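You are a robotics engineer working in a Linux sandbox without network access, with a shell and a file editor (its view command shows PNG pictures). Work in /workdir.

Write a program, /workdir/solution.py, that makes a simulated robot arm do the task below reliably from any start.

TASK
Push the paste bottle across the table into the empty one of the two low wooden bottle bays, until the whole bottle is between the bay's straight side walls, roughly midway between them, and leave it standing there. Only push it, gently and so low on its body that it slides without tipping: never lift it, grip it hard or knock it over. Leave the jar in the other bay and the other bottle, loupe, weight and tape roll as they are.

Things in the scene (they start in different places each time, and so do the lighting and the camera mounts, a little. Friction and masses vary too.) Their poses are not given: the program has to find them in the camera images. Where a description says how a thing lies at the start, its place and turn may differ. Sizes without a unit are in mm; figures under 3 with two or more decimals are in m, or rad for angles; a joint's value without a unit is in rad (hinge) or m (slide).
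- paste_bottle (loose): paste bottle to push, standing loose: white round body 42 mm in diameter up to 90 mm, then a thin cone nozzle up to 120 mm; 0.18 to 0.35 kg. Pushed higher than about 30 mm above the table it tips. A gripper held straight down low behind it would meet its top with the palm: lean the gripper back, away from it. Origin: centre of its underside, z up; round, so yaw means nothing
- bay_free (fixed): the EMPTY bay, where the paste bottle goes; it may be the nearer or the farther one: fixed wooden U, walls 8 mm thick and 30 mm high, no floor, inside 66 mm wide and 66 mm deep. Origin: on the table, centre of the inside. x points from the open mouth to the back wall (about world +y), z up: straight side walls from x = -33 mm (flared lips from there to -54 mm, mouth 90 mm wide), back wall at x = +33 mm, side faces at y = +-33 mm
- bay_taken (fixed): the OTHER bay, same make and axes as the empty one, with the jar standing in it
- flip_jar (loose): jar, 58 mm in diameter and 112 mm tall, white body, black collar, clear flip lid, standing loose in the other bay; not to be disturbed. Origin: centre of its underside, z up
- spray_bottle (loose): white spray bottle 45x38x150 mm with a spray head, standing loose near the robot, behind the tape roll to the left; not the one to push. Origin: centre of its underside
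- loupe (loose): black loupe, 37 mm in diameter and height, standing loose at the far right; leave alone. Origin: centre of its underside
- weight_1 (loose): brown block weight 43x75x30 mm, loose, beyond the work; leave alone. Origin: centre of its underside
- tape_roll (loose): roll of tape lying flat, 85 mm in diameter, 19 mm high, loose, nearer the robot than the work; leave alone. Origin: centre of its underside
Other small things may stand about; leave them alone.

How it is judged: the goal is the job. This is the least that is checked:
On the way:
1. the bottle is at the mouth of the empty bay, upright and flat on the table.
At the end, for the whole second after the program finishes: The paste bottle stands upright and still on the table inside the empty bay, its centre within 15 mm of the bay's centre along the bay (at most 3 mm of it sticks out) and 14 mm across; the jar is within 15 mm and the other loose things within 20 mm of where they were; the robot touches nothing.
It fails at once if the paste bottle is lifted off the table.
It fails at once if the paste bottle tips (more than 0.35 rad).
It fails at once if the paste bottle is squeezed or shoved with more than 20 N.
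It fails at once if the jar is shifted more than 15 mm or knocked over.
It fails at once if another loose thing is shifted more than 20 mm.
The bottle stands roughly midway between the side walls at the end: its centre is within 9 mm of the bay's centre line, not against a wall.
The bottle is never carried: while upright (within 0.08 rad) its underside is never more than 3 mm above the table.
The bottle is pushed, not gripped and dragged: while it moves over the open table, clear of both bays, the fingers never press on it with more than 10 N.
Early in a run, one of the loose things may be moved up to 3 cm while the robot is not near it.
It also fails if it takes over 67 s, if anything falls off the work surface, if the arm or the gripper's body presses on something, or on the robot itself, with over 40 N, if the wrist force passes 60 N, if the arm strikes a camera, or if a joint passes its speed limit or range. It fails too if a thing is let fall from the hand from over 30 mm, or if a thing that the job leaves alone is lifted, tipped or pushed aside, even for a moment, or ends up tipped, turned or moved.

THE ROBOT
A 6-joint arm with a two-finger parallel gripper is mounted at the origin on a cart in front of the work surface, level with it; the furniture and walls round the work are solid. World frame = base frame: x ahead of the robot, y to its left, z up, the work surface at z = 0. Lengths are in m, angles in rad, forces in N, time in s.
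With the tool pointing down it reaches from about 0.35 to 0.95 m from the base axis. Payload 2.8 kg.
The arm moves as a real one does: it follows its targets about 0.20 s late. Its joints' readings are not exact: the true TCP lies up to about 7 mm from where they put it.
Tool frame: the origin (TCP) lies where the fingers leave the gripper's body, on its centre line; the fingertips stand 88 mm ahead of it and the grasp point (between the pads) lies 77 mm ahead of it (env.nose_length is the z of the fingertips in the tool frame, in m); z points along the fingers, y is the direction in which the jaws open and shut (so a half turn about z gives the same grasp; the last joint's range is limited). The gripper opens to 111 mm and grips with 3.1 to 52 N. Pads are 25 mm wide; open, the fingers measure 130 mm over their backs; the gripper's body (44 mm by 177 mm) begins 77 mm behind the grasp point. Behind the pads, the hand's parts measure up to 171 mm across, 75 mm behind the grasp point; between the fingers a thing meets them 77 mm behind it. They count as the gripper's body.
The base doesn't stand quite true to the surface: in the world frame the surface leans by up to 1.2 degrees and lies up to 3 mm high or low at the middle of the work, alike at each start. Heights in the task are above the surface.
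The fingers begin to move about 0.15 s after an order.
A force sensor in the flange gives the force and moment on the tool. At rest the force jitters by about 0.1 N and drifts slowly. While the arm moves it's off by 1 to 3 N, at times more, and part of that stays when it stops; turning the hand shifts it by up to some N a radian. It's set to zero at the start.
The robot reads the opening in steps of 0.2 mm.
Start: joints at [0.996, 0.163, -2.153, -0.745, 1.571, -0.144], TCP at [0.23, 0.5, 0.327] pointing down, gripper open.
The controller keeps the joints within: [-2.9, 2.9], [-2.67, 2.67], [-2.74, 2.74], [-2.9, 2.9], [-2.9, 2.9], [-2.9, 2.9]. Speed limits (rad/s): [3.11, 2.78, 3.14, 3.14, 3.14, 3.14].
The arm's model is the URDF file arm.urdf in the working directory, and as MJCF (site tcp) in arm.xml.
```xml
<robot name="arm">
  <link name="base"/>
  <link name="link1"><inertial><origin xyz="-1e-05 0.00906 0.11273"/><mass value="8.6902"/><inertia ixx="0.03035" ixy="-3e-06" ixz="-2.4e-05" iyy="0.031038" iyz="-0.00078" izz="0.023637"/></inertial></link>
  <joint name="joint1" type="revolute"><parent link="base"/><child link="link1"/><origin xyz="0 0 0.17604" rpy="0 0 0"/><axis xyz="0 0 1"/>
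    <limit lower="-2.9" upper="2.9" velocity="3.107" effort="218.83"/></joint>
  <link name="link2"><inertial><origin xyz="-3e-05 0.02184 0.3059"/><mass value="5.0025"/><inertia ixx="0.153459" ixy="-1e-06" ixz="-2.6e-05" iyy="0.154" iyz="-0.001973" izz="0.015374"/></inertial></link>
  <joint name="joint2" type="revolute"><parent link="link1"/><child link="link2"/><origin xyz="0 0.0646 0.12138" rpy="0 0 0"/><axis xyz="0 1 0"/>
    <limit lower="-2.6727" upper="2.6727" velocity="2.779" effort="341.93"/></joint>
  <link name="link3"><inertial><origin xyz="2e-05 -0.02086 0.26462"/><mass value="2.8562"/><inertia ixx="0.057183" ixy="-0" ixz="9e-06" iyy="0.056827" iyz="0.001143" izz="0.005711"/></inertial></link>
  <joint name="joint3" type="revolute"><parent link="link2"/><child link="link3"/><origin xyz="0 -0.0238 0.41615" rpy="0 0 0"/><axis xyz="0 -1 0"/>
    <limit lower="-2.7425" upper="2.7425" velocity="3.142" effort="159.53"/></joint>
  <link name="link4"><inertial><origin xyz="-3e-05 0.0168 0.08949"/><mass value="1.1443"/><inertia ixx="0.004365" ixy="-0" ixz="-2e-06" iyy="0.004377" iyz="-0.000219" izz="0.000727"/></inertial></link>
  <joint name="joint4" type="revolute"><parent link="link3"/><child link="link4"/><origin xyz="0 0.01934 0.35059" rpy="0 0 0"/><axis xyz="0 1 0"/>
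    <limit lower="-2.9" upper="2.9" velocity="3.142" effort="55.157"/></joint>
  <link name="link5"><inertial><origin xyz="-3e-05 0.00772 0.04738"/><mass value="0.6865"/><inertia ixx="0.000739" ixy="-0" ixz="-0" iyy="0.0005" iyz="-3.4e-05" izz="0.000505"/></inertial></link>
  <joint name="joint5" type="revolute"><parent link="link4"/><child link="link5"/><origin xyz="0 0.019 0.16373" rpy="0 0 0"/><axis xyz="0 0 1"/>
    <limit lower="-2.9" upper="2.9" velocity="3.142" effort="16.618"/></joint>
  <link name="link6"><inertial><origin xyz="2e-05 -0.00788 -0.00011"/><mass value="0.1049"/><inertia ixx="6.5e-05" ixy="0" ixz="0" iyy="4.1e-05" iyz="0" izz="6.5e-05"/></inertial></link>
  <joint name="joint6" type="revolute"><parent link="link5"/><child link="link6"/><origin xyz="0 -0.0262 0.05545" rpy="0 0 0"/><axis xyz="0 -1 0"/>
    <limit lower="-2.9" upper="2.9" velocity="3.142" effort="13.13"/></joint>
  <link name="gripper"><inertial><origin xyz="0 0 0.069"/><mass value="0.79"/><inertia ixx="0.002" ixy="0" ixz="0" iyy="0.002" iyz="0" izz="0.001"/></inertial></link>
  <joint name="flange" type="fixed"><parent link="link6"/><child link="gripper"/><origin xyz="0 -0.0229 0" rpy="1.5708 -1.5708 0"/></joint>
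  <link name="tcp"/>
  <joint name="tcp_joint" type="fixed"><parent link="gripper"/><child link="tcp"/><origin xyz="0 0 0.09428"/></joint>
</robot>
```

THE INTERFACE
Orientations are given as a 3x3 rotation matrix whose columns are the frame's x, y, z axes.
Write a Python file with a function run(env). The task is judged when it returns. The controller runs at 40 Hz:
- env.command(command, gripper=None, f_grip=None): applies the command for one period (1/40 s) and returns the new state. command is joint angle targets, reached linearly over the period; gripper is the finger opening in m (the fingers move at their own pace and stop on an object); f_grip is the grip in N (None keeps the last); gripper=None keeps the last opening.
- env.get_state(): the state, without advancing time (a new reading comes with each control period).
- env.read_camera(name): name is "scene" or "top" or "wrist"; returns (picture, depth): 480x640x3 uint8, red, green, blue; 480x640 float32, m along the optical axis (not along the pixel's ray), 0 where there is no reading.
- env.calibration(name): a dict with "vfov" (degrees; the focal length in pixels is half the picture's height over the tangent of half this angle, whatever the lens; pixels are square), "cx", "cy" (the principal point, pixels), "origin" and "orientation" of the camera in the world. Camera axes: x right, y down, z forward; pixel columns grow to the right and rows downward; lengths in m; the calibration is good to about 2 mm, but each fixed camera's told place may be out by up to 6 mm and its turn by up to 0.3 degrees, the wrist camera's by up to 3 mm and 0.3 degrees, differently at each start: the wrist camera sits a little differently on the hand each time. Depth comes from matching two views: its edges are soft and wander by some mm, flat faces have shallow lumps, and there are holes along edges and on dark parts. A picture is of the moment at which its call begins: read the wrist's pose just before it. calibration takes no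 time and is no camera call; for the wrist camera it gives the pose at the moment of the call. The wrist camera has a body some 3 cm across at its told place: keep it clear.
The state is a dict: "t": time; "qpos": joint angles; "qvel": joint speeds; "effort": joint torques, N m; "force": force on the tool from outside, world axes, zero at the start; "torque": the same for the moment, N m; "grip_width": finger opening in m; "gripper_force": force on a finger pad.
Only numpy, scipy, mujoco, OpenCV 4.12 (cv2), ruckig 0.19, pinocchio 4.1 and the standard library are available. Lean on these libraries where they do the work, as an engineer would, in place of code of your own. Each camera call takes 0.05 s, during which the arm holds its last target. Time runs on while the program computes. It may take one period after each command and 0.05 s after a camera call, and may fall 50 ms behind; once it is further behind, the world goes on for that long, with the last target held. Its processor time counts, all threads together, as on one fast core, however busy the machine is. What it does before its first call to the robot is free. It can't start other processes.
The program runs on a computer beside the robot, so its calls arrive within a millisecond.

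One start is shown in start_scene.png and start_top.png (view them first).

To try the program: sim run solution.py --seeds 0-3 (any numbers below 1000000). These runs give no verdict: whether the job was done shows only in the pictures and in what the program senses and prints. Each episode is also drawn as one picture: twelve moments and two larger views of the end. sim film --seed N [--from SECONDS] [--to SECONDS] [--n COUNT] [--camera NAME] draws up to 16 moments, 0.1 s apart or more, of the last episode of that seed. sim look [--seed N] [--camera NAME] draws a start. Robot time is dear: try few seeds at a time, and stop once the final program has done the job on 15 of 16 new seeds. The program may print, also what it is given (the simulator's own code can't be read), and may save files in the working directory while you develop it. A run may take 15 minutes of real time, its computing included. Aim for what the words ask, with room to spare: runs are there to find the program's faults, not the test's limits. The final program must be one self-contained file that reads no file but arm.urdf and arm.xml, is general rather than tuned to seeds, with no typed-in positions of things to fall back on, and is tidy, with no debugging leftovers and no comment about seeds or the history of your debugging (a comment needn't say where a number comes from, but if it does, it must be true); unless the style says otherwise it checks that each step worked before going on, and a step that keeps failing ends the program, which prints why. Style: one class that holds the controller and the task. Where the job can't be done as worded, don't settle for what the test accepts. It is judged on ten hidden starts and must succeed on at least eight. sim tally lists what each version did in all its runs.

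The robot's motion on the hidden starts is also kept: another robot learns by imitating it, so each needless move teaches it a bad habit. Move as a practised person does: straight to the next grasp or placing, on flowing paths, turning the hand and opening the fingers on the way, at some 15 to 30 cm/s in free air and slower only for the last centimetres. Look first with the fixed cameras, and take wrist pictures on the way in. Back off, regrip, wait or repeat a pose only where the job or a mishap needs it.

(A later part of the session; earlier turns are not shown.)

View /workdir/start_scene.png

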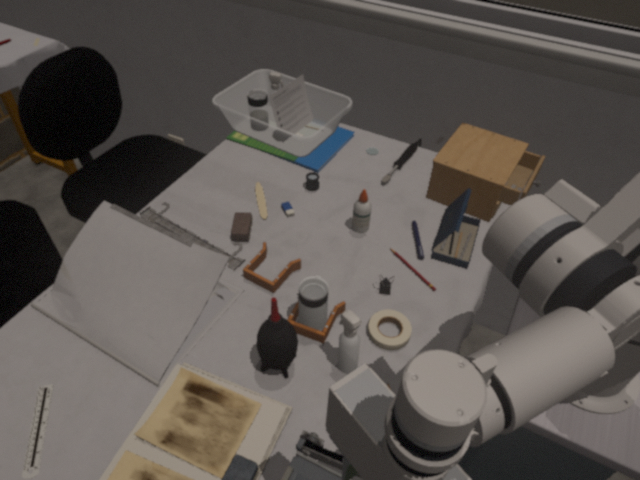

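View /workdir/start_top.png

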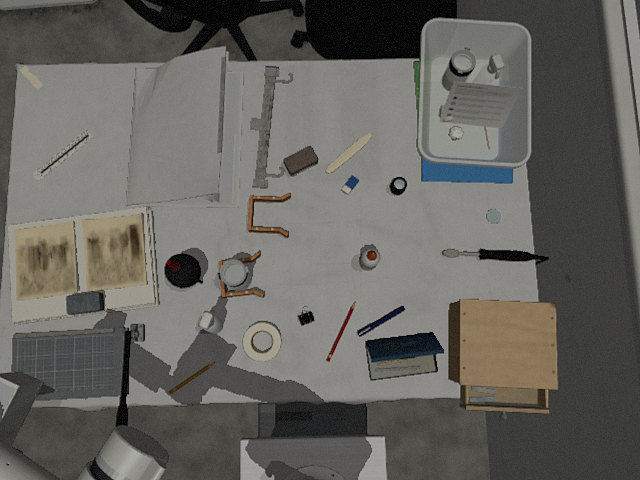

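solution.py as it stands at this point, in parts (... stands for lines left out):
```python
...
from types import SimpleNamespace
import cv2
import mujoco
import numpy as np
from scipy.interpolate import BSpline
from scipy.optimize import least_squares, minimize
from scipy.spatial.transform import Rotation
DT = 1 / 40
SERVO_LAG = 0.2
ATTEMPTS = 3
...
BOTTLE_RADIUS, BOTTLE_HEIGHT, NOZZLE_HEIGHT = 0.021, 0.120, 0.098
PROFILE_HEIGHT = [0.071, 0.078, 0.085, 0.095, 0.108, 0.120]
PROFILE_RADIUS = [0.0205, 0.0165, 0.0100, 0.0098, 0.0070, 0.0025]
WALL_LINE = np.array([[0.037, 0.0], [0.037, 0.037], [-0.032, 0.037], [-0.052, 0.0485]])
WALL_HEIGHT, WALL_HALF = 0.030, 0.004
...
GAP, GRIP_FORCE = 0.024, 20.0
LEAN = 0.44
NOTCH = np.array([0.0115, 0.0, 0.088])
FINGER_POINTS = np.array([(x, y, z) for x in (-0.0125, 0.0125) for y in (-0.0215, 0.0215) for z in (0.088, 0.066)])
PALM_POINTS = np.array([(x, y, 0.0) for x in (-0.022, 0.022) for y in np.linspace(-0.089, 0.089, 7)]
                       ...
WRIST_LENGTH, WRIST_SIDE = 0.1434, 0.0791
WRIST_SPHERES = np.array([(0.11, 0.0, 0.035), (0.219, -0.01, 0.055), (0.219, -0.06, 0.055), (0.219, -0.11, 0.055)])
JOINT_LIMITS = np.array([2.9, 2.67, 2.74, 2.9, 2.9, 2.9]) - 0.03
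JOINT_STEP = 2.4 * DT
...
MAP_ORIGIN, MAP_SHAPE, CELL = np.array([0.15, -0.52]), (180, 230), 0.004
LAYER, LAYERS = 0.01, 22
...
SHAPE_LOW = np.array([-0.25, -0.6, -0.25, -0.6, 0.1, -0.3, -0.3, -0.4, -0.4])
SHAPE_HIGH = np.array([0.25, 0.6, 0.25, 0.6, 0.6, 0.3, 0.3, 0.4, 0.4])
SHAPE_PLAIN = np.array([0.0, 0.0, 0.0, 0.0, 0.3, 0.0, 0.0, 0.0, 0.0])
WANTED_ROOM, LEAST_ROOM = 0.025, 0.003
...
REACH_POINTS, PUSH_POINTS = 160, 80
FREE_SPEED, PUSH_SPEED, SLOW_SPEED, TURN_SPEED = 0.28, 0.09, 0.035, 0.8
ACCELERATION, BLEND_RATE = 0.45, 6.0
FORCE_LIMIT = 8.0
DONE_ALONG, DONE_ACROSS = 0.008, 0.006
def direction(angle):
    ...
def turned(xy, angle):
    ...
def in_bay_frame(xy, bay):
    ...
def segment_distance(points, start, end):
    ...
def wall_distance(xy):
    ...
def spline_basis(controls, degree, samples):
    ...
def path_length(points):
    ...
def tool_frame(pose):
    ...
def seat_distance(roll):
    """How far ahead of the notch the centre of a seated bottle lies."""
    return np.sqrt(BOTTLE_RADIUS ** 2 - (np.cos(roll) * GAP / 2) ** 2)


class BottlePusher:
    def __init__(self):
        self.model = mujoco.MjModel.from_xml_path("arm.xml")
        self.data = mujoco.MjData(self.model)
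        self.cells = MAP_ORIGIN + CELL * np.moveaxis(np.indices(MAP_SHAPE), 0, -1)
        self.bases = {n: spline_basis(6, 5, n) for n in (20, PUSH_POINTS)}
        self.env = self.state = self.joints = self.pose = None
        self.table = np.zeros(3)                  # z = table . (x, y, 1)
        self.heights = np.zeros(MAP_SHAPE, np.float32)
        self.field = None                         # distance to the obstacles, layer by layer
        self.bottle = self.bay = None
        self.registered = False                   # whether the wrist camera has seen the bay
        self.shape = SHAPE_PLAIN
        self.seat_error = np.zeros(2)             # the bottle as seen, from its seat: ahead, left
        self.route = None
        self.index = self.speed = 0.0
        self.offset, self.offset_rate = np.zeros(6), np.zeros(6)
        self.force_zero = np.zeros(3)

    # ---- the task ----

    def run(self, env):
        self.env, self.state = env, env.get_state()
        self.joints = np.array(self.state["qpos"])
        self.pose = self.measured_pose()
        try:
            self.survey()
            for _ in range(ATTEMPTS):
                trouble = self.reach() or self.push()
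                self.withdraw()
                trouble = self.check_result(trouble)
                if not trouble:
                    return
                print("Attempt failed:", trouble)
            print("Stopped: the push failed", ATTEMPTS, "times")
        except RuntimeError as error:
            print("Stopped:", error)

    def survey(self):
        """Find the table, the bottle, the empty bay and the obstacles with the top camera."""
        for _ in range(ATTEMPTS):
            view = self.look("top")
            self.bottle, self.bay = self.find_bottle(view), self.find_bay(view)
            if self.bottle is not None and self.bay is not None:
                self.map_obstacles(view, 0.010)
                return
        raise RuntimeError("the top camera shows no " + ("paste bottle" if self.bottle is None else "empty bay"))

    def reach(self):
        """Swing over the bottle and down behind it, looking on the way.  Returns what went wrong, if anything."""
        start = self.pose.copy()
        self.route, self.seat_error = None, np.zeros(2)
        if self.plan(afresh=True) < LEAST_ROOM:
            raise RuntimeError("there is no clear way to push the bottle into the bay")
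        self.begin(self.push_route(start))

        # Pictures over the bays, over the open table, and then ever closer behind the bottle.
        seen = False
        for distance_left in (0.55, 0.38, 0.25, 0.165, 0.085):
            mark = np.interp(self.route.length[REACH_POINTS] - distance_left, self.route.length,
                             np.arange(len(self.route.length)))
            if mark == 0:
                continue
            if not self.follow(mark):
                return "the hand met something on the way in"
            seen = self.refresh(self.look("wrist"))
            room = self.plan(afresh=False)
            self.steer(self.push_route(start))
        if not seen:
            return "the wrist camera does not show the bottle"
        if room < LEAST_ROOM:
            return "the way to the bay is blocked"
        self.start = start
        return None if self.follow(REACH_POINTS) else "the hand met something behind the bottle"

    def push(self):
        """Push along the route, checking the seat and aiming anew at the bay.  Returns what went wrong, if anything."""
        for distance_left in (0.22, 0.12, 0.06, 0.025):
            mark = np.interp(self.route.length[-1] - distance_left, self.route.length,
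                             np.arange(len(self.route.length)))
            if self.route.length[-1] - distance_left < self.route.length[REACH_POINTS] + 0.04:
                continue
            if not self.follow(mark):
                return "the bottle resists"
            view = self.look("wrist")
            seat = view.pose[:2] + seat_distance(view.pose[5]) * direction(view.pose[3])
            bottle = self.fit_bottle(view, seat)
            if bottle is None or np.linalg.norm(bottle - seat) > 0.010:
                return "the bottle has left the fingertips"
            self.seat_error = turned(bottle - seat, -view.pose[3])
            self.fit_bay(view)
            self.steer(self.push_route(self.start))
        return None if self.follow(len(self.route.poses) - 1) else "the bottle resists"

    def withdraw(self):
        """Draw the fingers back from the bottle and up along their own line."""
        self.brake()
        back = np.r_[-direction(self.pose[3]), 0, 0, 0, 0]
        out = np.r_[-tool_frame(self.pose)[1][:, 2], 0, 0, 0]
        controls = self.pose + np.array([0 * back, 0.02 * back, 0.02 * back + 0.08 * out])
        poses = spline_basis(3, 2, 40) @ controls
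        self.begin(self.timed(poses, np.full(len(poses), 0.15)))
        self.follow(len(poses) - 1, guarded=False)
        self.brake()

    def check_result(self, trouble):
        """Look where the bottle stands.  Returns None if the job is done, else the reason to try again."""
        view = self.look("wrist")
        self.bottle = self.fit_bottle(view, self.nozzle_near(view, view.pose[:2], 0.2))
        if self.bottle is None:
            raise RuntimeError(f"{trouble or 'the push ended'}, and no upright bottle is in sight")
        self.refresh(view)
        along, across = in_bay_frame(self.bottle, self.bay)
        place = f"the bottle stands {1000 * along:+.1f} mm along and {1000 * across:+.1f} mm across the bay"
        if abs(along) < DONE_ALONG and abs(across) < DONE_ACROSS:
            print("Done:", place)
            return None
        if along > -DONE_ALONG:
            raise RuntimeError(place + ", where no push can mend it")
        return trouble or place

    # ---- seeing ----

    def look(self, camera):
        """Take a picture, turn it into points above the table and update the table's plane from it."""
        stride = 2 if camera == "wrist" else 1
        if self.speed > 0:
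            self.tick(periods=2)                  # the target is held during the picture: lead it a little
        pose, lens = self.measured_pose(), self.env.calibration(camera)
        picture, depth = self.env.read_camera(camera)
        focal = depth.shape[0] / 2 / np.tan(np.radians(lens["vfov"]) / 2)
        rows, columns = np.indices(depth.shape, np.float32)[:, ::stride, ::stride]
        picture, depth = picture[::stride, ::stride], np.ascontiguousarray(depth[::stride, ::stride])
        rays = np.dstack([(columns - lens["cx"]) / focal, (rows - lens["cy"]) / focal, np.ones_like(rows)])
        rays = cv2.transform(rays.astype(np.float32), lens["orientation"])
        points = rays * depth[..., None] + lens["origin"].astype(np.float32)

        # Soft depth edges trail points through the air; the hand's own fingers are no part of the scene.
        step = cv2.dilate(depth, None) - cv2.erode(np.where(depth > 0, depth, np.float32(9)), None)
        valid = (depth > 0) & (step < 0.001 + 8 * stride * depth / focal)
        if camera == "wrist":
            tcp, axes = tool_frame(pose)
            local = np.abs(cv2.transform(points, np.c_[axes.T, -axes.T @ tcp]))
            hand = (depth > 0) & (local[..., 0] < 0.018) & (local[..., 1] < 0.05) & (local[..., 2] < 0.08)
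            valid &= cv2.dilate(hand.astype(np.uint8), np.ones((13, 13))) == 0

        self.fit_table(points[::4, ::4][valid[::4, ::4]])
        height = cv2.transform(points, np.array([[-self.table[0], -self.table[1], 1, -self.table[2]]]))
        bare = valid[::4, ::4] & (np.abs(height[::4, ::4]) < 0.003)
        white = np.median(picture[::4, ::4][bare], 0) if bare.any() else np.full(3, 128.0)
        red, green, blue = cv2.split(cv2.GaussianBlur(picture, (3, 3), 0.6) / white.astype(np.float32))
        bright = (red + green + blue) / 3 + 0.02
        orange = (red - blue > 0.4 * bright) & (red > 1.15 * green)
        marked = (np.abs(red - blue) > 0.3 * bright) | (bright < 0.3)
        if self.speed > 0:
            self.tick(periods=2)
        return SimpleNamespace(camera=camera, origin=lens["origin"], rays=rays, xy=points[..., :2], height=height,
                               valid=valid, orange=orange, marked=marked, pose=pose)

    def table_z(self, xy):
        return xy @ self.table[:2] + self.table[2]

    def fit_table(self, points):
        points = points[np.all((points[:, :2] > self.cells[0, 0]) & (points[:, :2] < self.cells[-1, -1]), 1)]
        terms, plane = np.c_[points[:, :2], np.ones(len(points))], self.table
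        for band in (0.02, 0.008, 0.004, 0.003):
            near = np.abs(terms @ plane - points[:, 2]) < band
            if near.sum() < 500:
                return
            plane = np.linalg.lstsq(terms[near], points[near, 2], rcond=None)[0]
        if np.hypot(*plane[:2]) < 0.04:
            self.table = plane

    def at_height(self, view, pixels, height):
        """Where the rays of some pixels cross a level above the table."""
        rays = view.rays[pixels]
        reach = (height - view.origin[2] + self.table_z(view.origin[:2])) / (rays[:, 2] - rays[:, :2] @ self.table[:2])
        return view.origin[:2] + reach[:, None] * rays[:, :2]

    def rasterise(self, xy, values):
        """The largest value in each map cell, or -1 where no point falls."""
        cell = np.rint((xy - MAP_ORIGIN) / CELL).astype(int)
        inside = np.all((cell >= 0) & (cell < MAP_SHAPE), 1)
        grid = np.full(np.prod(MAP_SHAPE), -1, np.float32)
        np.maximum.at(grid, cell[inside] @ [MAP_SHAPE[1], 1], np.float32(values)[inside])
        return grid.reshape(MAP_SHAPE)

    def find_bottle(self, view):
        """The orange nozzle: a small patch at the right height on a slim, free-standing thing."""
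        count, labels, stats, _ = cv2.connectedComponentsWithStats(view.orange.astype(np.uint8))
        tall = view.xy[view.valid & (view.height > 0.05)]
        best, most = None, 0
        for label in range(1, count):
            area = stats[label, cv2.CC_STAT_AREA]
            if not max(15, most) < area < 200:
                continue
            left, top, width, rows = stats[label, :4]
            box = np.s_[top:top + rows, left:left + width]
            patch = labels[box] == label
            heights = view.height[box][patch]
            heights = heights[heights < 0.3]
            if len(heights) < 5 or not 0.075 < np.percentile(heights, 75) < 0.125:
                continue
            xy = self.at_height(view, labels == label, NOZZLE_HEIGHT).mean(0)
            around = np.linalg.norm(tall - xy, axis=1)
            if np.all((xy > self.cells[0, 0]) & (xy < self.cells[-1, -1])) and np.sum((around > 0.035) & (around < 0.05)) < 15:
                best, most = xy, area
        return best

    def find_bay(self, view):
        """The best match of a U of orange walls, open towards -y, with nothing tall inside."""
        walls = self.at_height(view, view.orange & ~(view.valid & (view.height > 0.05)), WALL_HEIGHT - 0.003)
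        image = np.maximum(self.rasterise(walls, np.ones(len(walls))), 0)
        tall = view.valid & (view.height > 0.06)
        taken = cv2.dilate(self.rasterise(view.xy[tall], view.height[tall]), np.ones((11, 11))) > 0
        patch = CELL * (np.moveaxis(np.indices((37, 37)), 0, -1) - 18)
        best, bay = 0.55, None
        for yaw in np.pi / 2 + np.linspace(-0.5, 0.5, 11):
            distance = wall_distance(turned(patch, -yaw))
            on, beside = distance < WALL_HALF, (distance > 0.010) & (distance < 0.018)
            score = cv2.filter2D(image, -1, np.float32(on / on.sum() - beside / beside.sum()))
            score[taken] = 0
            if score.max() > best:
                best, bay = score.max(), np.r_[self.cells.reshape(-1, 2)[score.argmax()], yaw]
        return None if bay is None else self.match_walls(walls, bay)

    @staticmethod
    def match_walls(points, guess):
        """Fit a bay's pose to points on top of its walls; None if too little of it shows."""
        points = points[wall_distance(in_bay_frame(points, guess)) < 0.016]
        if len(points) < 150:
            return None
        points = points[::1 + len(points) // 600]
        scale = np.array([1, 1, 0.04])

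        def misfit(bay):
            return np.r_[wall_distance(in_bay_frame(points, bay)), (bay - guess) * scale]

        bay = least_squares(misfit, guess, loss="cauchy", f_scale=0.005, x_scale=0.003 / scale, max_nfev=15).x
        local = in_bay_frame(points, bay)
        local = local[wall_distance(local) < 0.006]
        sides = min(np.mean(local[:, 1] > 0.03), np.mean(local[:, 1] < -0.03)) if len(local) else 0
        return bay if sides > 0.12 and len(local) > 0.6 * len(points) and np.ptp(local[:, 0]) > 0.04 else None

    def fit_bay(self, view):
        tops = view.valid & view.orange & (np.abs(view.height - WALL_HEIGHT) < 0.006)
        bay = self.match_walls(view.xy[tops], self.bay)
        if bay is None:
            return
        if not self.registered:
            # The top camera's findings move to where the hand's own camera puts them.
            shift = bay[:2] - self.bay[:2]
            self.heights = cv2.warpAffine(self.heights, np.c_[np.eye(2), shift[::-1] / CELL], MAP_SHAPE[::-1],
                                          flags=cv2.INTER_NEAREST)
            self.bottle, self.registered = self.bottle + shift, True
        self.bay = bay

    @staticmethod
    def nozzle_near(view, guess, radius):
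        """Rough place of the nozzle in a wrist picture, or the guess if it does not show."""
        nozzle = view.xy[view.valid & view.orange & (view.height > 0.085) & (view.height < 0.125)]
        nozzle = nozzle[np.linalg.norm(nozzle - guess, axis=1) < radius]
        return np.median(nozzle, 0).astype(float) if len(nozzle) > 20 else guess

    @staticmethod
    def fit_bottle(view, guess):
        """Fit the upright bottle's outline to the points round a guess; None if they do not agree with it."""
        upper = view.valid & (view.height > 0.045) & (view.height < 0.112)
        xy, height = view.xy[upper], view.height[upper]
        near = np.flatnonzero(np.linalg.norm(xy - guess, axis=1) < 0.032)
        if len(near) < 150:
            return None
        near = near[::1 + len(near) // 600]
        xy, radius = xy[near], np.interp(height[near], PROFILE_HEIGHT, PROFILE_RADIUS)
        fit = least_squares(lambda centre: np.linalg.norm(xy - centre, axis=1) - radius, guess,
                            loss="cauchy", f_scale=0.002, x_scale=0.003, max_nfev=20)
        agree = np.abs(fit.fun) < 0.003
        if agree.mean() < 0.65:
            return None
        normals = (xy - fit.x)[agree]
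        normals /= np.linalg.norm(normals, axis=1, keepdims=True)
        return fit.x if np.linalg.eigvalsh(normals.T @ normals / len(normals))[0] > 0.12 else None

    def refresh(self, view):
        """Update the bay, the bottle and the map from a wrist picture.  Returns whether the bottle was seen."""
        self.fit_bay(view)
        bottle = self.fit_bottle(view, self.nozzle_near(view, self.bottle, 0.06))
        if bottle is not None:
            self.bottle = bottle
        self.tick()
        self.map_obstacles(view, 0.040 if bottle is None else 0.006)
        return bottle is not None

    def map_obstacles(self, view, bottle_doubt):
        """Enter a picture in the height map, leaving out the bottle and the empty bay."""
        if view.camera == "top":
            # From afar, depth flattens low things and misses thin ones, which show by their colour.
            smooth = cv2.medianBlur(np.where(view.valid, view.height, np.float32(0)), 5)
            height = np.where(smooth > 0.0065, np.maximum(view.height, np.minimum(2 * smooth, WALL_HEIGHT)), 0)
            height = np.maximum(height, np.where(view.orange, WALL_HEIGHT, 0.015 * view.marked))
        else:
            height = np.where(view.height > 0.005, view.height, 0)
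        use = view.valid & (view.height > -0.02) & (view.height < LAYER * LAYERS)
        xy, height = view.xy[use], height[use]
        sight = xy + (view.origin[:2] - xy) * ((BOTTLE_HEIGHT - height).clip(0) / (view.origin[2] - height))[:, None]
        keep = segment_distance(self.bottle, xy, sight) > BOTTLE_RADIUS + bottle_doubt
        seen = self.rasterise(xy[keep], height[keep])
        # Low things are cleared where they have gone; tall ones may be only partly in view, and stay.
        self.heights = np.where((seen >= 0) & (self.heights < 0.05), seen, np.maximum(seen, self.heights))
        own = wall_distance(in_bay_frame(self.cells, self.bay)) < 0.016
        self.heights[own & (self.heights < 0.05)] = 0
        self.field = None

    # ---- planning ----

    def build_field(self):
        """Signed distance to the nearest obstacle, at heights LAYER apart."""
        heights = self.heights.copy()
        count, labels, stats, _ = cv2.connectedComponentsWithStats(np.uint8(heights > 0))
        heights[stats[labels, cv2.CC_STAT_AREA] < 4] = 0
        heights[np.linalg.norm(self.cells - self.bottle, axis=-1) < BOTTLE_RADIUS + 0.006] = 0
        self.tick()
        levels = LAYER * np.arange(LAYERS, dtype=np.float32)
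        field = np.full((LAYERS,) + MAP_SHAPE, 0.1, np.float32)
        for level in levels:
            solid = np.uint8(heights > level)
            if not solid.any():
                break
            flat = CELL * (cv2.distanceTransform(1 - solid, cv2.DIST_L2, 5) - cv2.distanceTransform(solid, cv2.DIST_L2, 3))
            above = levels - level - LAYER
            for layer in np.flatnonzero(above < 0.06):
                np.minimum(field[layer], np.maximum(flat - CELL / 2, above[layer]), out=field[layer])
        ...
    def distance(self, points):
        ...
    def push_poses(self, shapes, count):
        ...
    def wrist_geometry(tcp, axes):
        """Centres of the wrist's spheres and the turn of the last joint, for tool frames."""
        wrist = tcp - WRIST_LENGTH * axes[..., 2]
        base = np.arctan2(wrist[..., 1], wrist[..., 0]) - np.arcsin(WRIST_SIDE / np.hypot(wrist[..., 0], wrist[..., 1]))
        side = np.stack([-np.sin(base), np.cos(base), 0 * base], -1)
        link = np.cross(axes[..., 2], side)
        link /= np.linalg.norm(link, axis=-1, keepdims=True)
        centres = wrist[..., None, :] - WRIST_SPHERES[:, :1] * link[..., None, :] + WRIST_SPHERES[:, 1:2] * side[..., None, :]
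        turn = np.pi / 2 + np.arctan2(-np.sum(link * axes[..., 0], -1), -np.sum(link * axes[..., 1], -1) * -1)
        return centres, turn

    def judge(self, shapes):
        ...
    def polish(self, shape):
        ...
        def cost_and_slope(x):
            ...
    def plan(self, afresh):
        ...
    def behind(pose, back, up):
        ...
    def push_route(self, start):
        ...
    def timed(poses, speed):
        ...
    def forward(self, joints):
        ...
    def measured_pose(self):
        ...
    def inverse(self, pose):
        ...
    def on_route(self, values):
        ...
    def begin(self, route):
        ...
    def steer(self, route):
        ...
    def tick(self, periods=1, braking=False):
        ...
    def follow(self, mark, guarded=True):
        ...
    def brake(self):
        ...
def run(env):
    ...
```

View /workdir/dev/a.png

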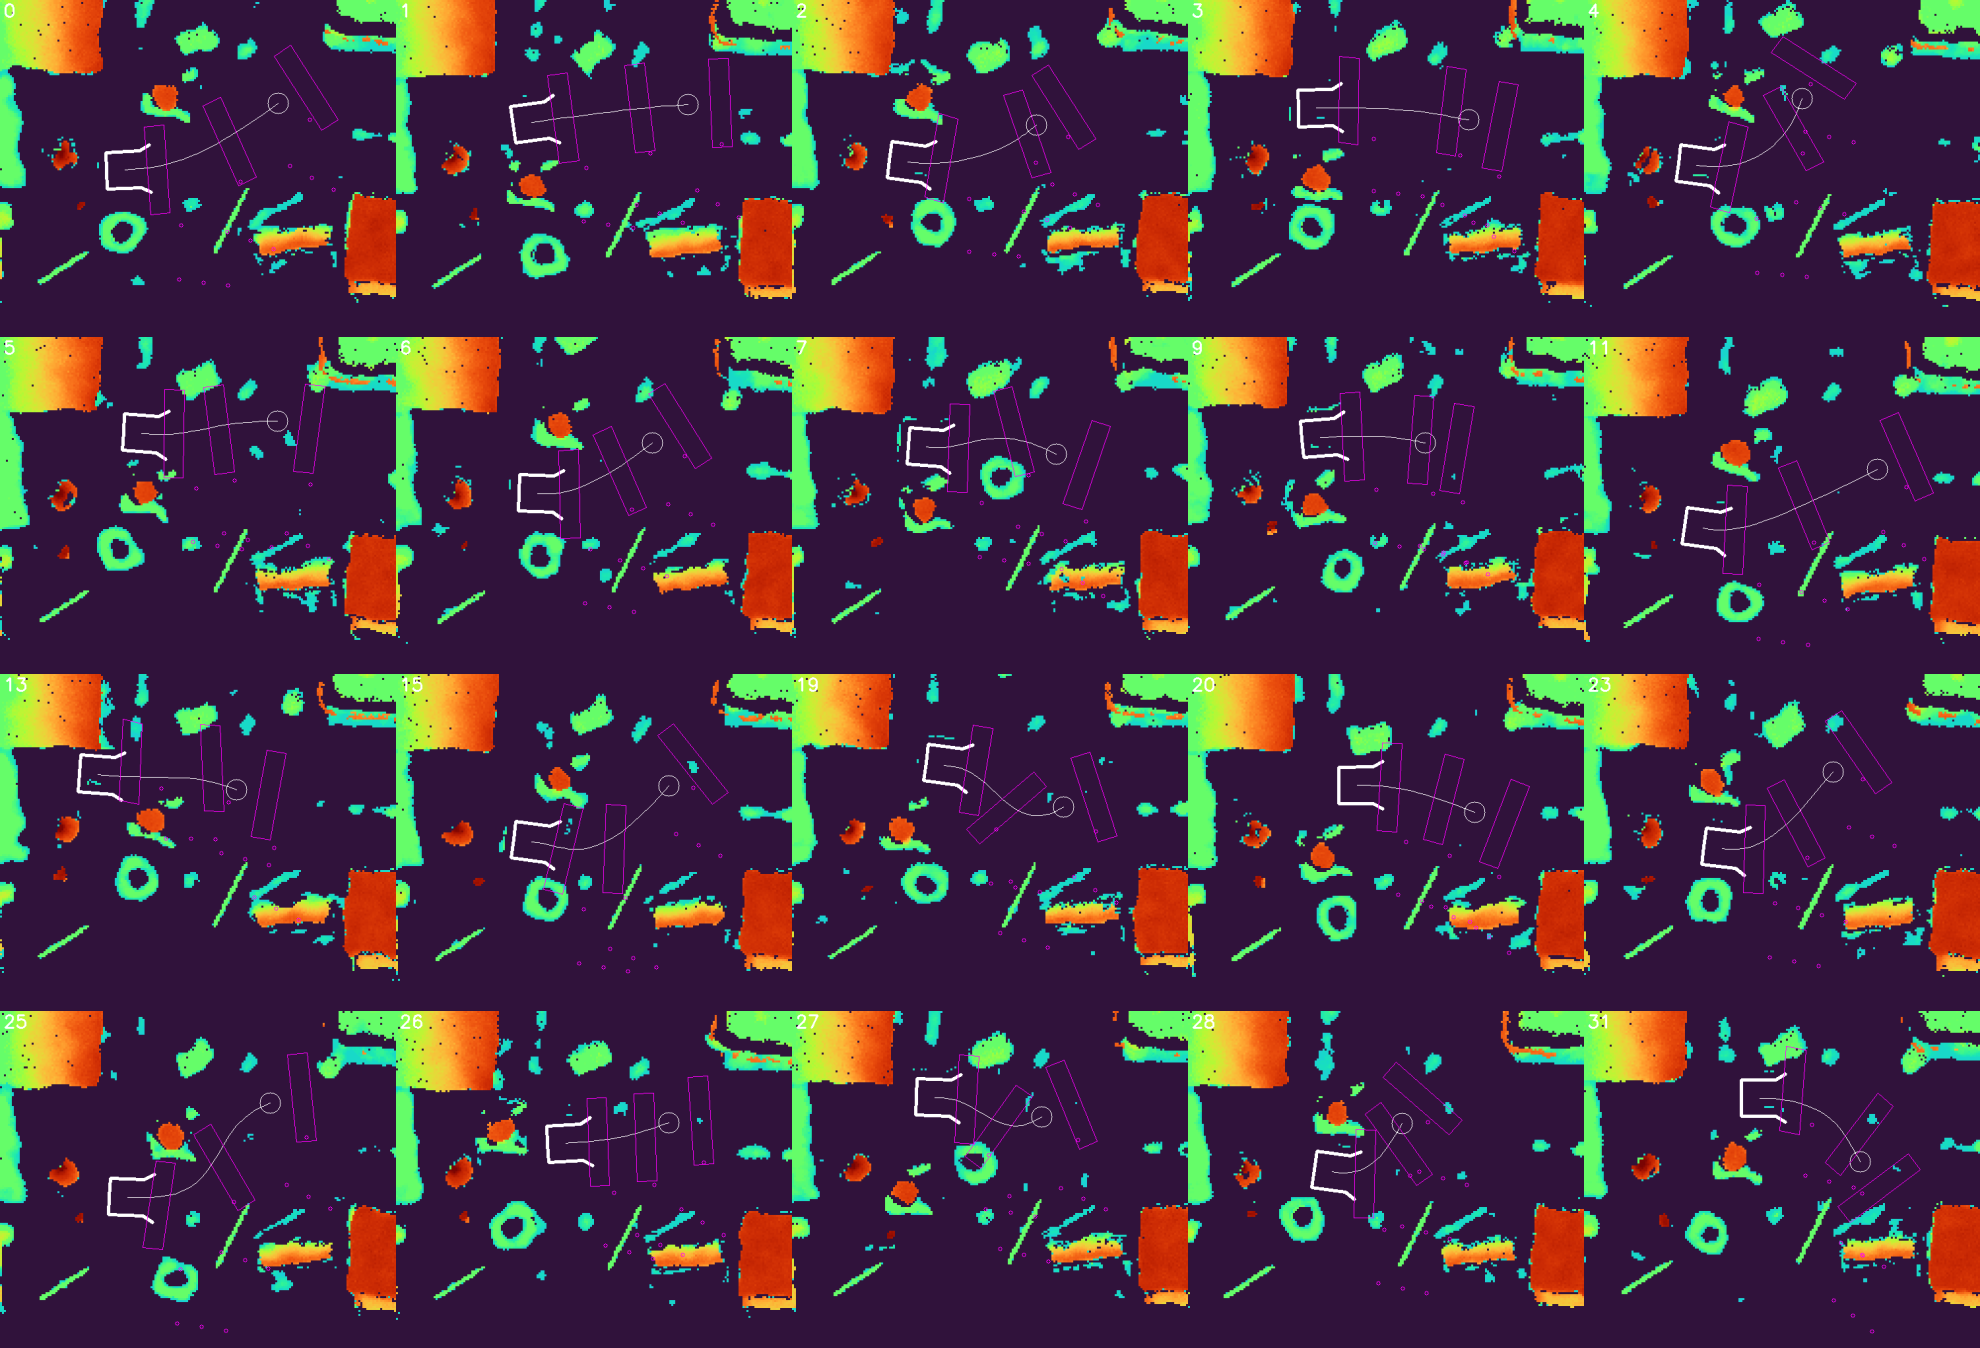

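```bash
cd /workdir; python - <<'E'
s=open('solution.py').read()
a=s.index("    def map_obstacles");b=s.index("    # ---- planning")
s=s[:a]+'''    def map_obstacles(self, view, bottle_doubt):
        """Enter a picture in the height map, leaving out the bottle and the empty bay."""
        use, height = view.valid, view.height
        if view.camera == "top":
            # From afar, depth flattens low things, blurs tall ones and misses thin ones, which show by their colour.
            smooth = cv2.medianBlur(np.where(use, height, np.float32(0)), 5)
            low = (smooth > 0.006) & (cv2.dilate(smooth, np.ones((7, 7))) > 0.0105)
            floor = np.where(low | view.orange, np.float32(WALL_HEIGHT), np.float32(0.015) * view.marked)
            use = use | (height > 0.05)
            height = np.where(height > WALL_HEIGHT, height, floor)
        else:
            self.clear_vacated(view)
            height = height * (height > 0.005)
        use = use & (height > 0) & (view.height > -0.02) & (height < LAYER * LAYERS)
        xy, height = view.xy[use], height[use]
        sight = xy + (view.origin[:2] - xy) * ((BOTTLE_HEIGHT - height).clip(0) / (view.origin[2] - height))[:, None]
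        keep = segment_distance(self.bottle, xy, sight) > BOTTLE_RADIUS + bottle_doubt
        self.heights = np.maximum(self.heights, self.rasterise(xy[keep], height[keep]))
        low = (self.heights > 0) & (self.heights < 0.05)
        local = in_bay_frame(self.cells[low], self.bay)
        self.heights[low] *= (wall_distance(local) > 0.016) & (np.abs(local).max(1) > 0.045)
        self.field = None

    def clear_vacated(self, view):
        """Empty the map cells through whose tops a picture sees."""
        filled = self.heights > 0
        xy = self.cells[filled]
        local = (np.c_[xy, self.table_z(xy) + self.heights[filled]] - view.origin) @ view.axes
        pixel = np.rint(view.centre + view.focal * local[:, :2] / local[:, 2:].clip(0.01)).astype(int)
        nearest = np.pad(cv2.erode(view.depth, np.ones((5, 5))), 1)
        column, row = (pixel + 1).clip(0, np.array(nearest.shape[::-1]) - 1).T
        self.heights[filled] *= (local[:, 2] < 0.01) | (nearest[row, column] < local[:, 2] + 0.005)

'''+s[b:]
s=s.replace('''        return SimpleNamespace(camera=camera, origin=lens["origin"], rays=rays, xy=points[..., :2], height=height,
                               valid=valid, orange=orange, marked=marked, pose=pose)''','''        return SimpleNamespace(camera=camera, pose=pose, origin=lens["origin"], axes=lens["orientation"],
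                               centre=np.array([lens["cx"], lens["cy"]]) / stride, focal=focal / stride, rays=rays,
                               depth=depth, xy=points[..., :2], height=height, valid=valid, orange=orange, marked=marked)''')
s=s.replace("-np.sum(link * axes[..., 1], -1) * -1)","np.sum(link * axes[..., 1], -1))")
open('solution.py','w').write(s)
E
OMP_NUM_THREADS=1 python -m cProfile -s tottime dev/off.py | head -60
```

View /workdir/dev/a.png

```text
0 [ 0.62  -0.163] [0.485 0.146 1.619] room 9.7 [ 0.02  0.02 -0.   -0.04  0.26 -0.06  0.01 -0.07 -0.08] t 0.49 0.23 q6 -2.75 2.74 T 9.4
1 [ 0.617 -0.192] [0.581 0.125 1.71 ] room 11.1 [ 0.03 -0.01  0.    0.    0.29 -0.03 -0.01 -0.02 -0.  ] t 0.94 0.10 q6 -2.30 2.30 T 9.2
2 [ 0.576 -0.096] [0.501 0.165 1.449] room 10.1 [ 0.01  0.01 -0.05 -0.06  0.19 -0.11  0.07  0.   -0.02] t 0.39 0.13 q6 -2.51 2.51 T 8.4
3 [ 0.586 -0.168] [0.61  0.139 1.6  ] room 11.0 [ 0.    0.   -0.    0.02  0.29  0.02 -0.02  0.    0.  ] t 0.63 0.11 q6 -2.18 2.18 T 9.0
4 [ 0.629 -0.042] [0.494 0.171 1.439] room 6.6 [ 0.25  0.46  0.02  0.03  0.1  -0.3   0.07 -0.1  -0.07] t 0.42 1.39 q6 -2.61 2.61 T 8.3
5 [ 0.659 -0.162] [0.634 0.112 1.503] room 9.5 [ 0.04 -0.04  0.04 -0.01  0.15 -0.2   0.07 -0.1   0.02] t 0.42 1.16 q6 -2.06 2.06 T 8.7
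6 [ 0.615 -0.12 ] [0.512 0.113 1.533] room 9.7 [-0.    0.02 -0.04 -0.02  0.18 -0.12  0.07 -0.01 -0.04] t 0.39 0.15 q6 -2.66 2.66 T 8.4
7 [ 0.592 -0.136] [0.606 0.127 1.493] room 9.0 [-0.13 -0.04  0.07 -0.27  0.17  0.1   0.04 -0.03  0.01] t 0.42 0.17 q6 -2.16 2.16 T 8.4
9 [ 0.615 -0.081] [0.625 0.132 1.658] room 10.5 [ 0.    0.   -0.    0.02  0.29  0.04 -0.04  0.    0.  ] t 0.41 0.10 q6 -2.05 2.05 T 7.7
11 [ 0.561 -0.194] [0.442 0.158 1.43 ] room 9.0 [ 0.02  0.02 -0.08 -0.07  0.1  -0.1   0.11  0.    0.01] t 0.42 0.14 q6 -2.64 2.64 T 9.8
13 [ 0.595 -0.08 ] [0.625 0.201 1.496] room 4.8 [ 0.01 -0.03  0.12 -0.12  0.25  0.14  0.02  0.04  0.4 ] t 0.42 1.07 q6 -2.04 2.04 T 8.4
15 [ 0.603 -0.153] [0.49  0.124 1.437] room 10.1 [ 0.01  0.02 -0.08 -0.08  0.17 -0.15  0.07 -0.13 -0.07] t 0.42 0.16 q6 -2.69 2.69 T 9.0
19 [ 0.56 -0.15] [0.645 0.091 1.44 ] room 10.2 [ 0.01  0.   -0.01  0.03  0.27  0.06 -0.06  0.    0.  ] t 0.40 0.09 q6 -1.91 1.91 T 8.3
20 [ 0.549 -0.18 ] [0.604 0.057 1.575] room 9.7 [ 0.05 -0.03 -0.01  0.03  0.26  0.04 -0.07  0.    0.  ] t 0.33 0.10 q6 -2.01 2.01 T 8.2
23 [ 0.631 -0.104] [0.476 0.119 1.449] room 8.6 [ 0.12  0.22 -0.05 -0.01  0.1  -0.27  0.11  0.04  0.  ] t 0.42 0.16 q6 -2.64 2.64 T 8.7
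25 [ 0.643 -0.147] [0.453 0.141 1.53 ] room 7.4 [ 0.02  0.01  0.02  0.03  0.27 -0.29 -0.03 -0.07 -0.17] t 0.33 1.06 q6 -2.75 2.75 T 9.7
26 [ 0.602 -0.153] [0.562 0.055 1.634] room 11.1 [-0.01 -0.01  0.   -0.02  0.26 -0.1   0.02 -0.03  0.  ] t 0.31 0.12 q6 -2.37 2.37 T 7.9
27 [ 0.615 -0.106] [0.654 0.111 1.527] room 10.6 [ 0.    0.   -0.    0.02  0.28  0.04 -0.04  0.    0.  ] t 0.36 0.09 q6 -1.97 1.97 T 7.8
28 [ 0.601 -0.034] [0.504 0.107 1.435] room 8.1 [-0.01  0.1  -0.05  0.06  0.2  -0.3   0.11  0.03 -0.01] t 0.39 0.15 q6 -2.70 2.70 T 7.3
31 [ 0.524 -0.16 ] [0.652 0.044 1.566] room 8.8 [ 0.06 -0.07 -0.08  0.03  0.13  0.22 -0.1   0.02  0.01] t 0.38 0.14 q6 -1.80 1.80 T 8.2
         2941568 function calls (2923999 primitive calls) in 23.278 seconds

   Ordered by: internal time

   ncalls  tottime  percall  cumtime  percall filename:lineno(function)
      220    5.330    0.024    5.330    0.024 {filter2D}
     4800    1.080    0.000    4.841    0.001 solution.py:624(inverse)
      833    1.065    0.001    5.801    0.007 solution.py:510(judge)
    88476    0.889    0.000    0.889    0.000 {method 'reduce' of 'numpy.ufunc' objects}
     5713    0.699    0.000    1.037    0.000 solution.py:100(tool_frame)
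       20    0.692    0.035    1.591    0.080 solution.py:241(look)
    11836    0.588    0.000    1.146    0.000 numeric.py:2373(isclose)
     1666    0.543    0.000    0.543    0.000 {remap}
       20    0.542    0.027    0.790    0.040 solution.py:447(build_field)
     7166    0.514    0.000    0.650    0.000 solution.py:77(segment_distance)
       20    0.463    0.023    0.463    0.023 {applyColorMap}
    26425    0.409    0.000    0.478    0.000 shape_base.py:380(stack)
      833    0.394    0.000    1.587    0.002 solution.py:467(distance)
       20    0.351    0.018    0.351    0.018 {split}
    12563    0.348    0.000    0.470    0.000 _index_tricks_impl.py:344(__getitem__)
       20    0.345    0.017    0.667    0.033 solution.py:412(map_obstacles)
     1771    0.341    0.000    0.341    0.000 solution.py:278(table_z)
      913    0.293    0.000    0.610    0.001 solution.py:498(wrist_geometry)
       40    0.246    0.006    0.246    0.006 {transform}
    54212    0.201    0.000    0.665    0.000 fromnumeric.py:89(_wrapreduction_any_all)
      722    0.194    0.000    0.194    0.000 {distanceTransform}
      873    0.189    0.000    0.650    0.001 solution.py:478(push_poses)
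       60    0.181    0.003    0.292    0.005 solution.py:298(rasterise)
    10602    0.174    0.000    0.174    0.000 _methods.py:98(_clip)
     7036    0.166    0.000    0.353    0.000 _linalg.py:382(solve)
     4188    0.166    0.000    0.186    0.000 solution.py:68(turned)
     2499    0.162    0.000    0.704    0.000 solution.py:474(<genexpr>)
       20    0.157    0.008    0.406    0.020 solution.py:306(find_bottle)
       20    0.146    0.007    6.139    0.307 solution.py:328(find_bay)
     2202    0.142    0.000    0.257    0.000 solution.py:73(in_bay_frame)
    25793    0.139    0.000    0.139    0.000 {method 'astype' of 'numpy.ndarray' objects}
       20    0.130    0.007    0.130    0.007 {built-in method _pickle.load}
    32337    0.124    0.000    0.124    0.000 {method 'copy' of 'numpy.ndarray' objects}
    11876    0.120    0.000    0.243    0.000 solution.py:612(forward)
   104/85    0.118    0.001    0.232    0.003 {built-in method _imp.exec_dynamic}
```

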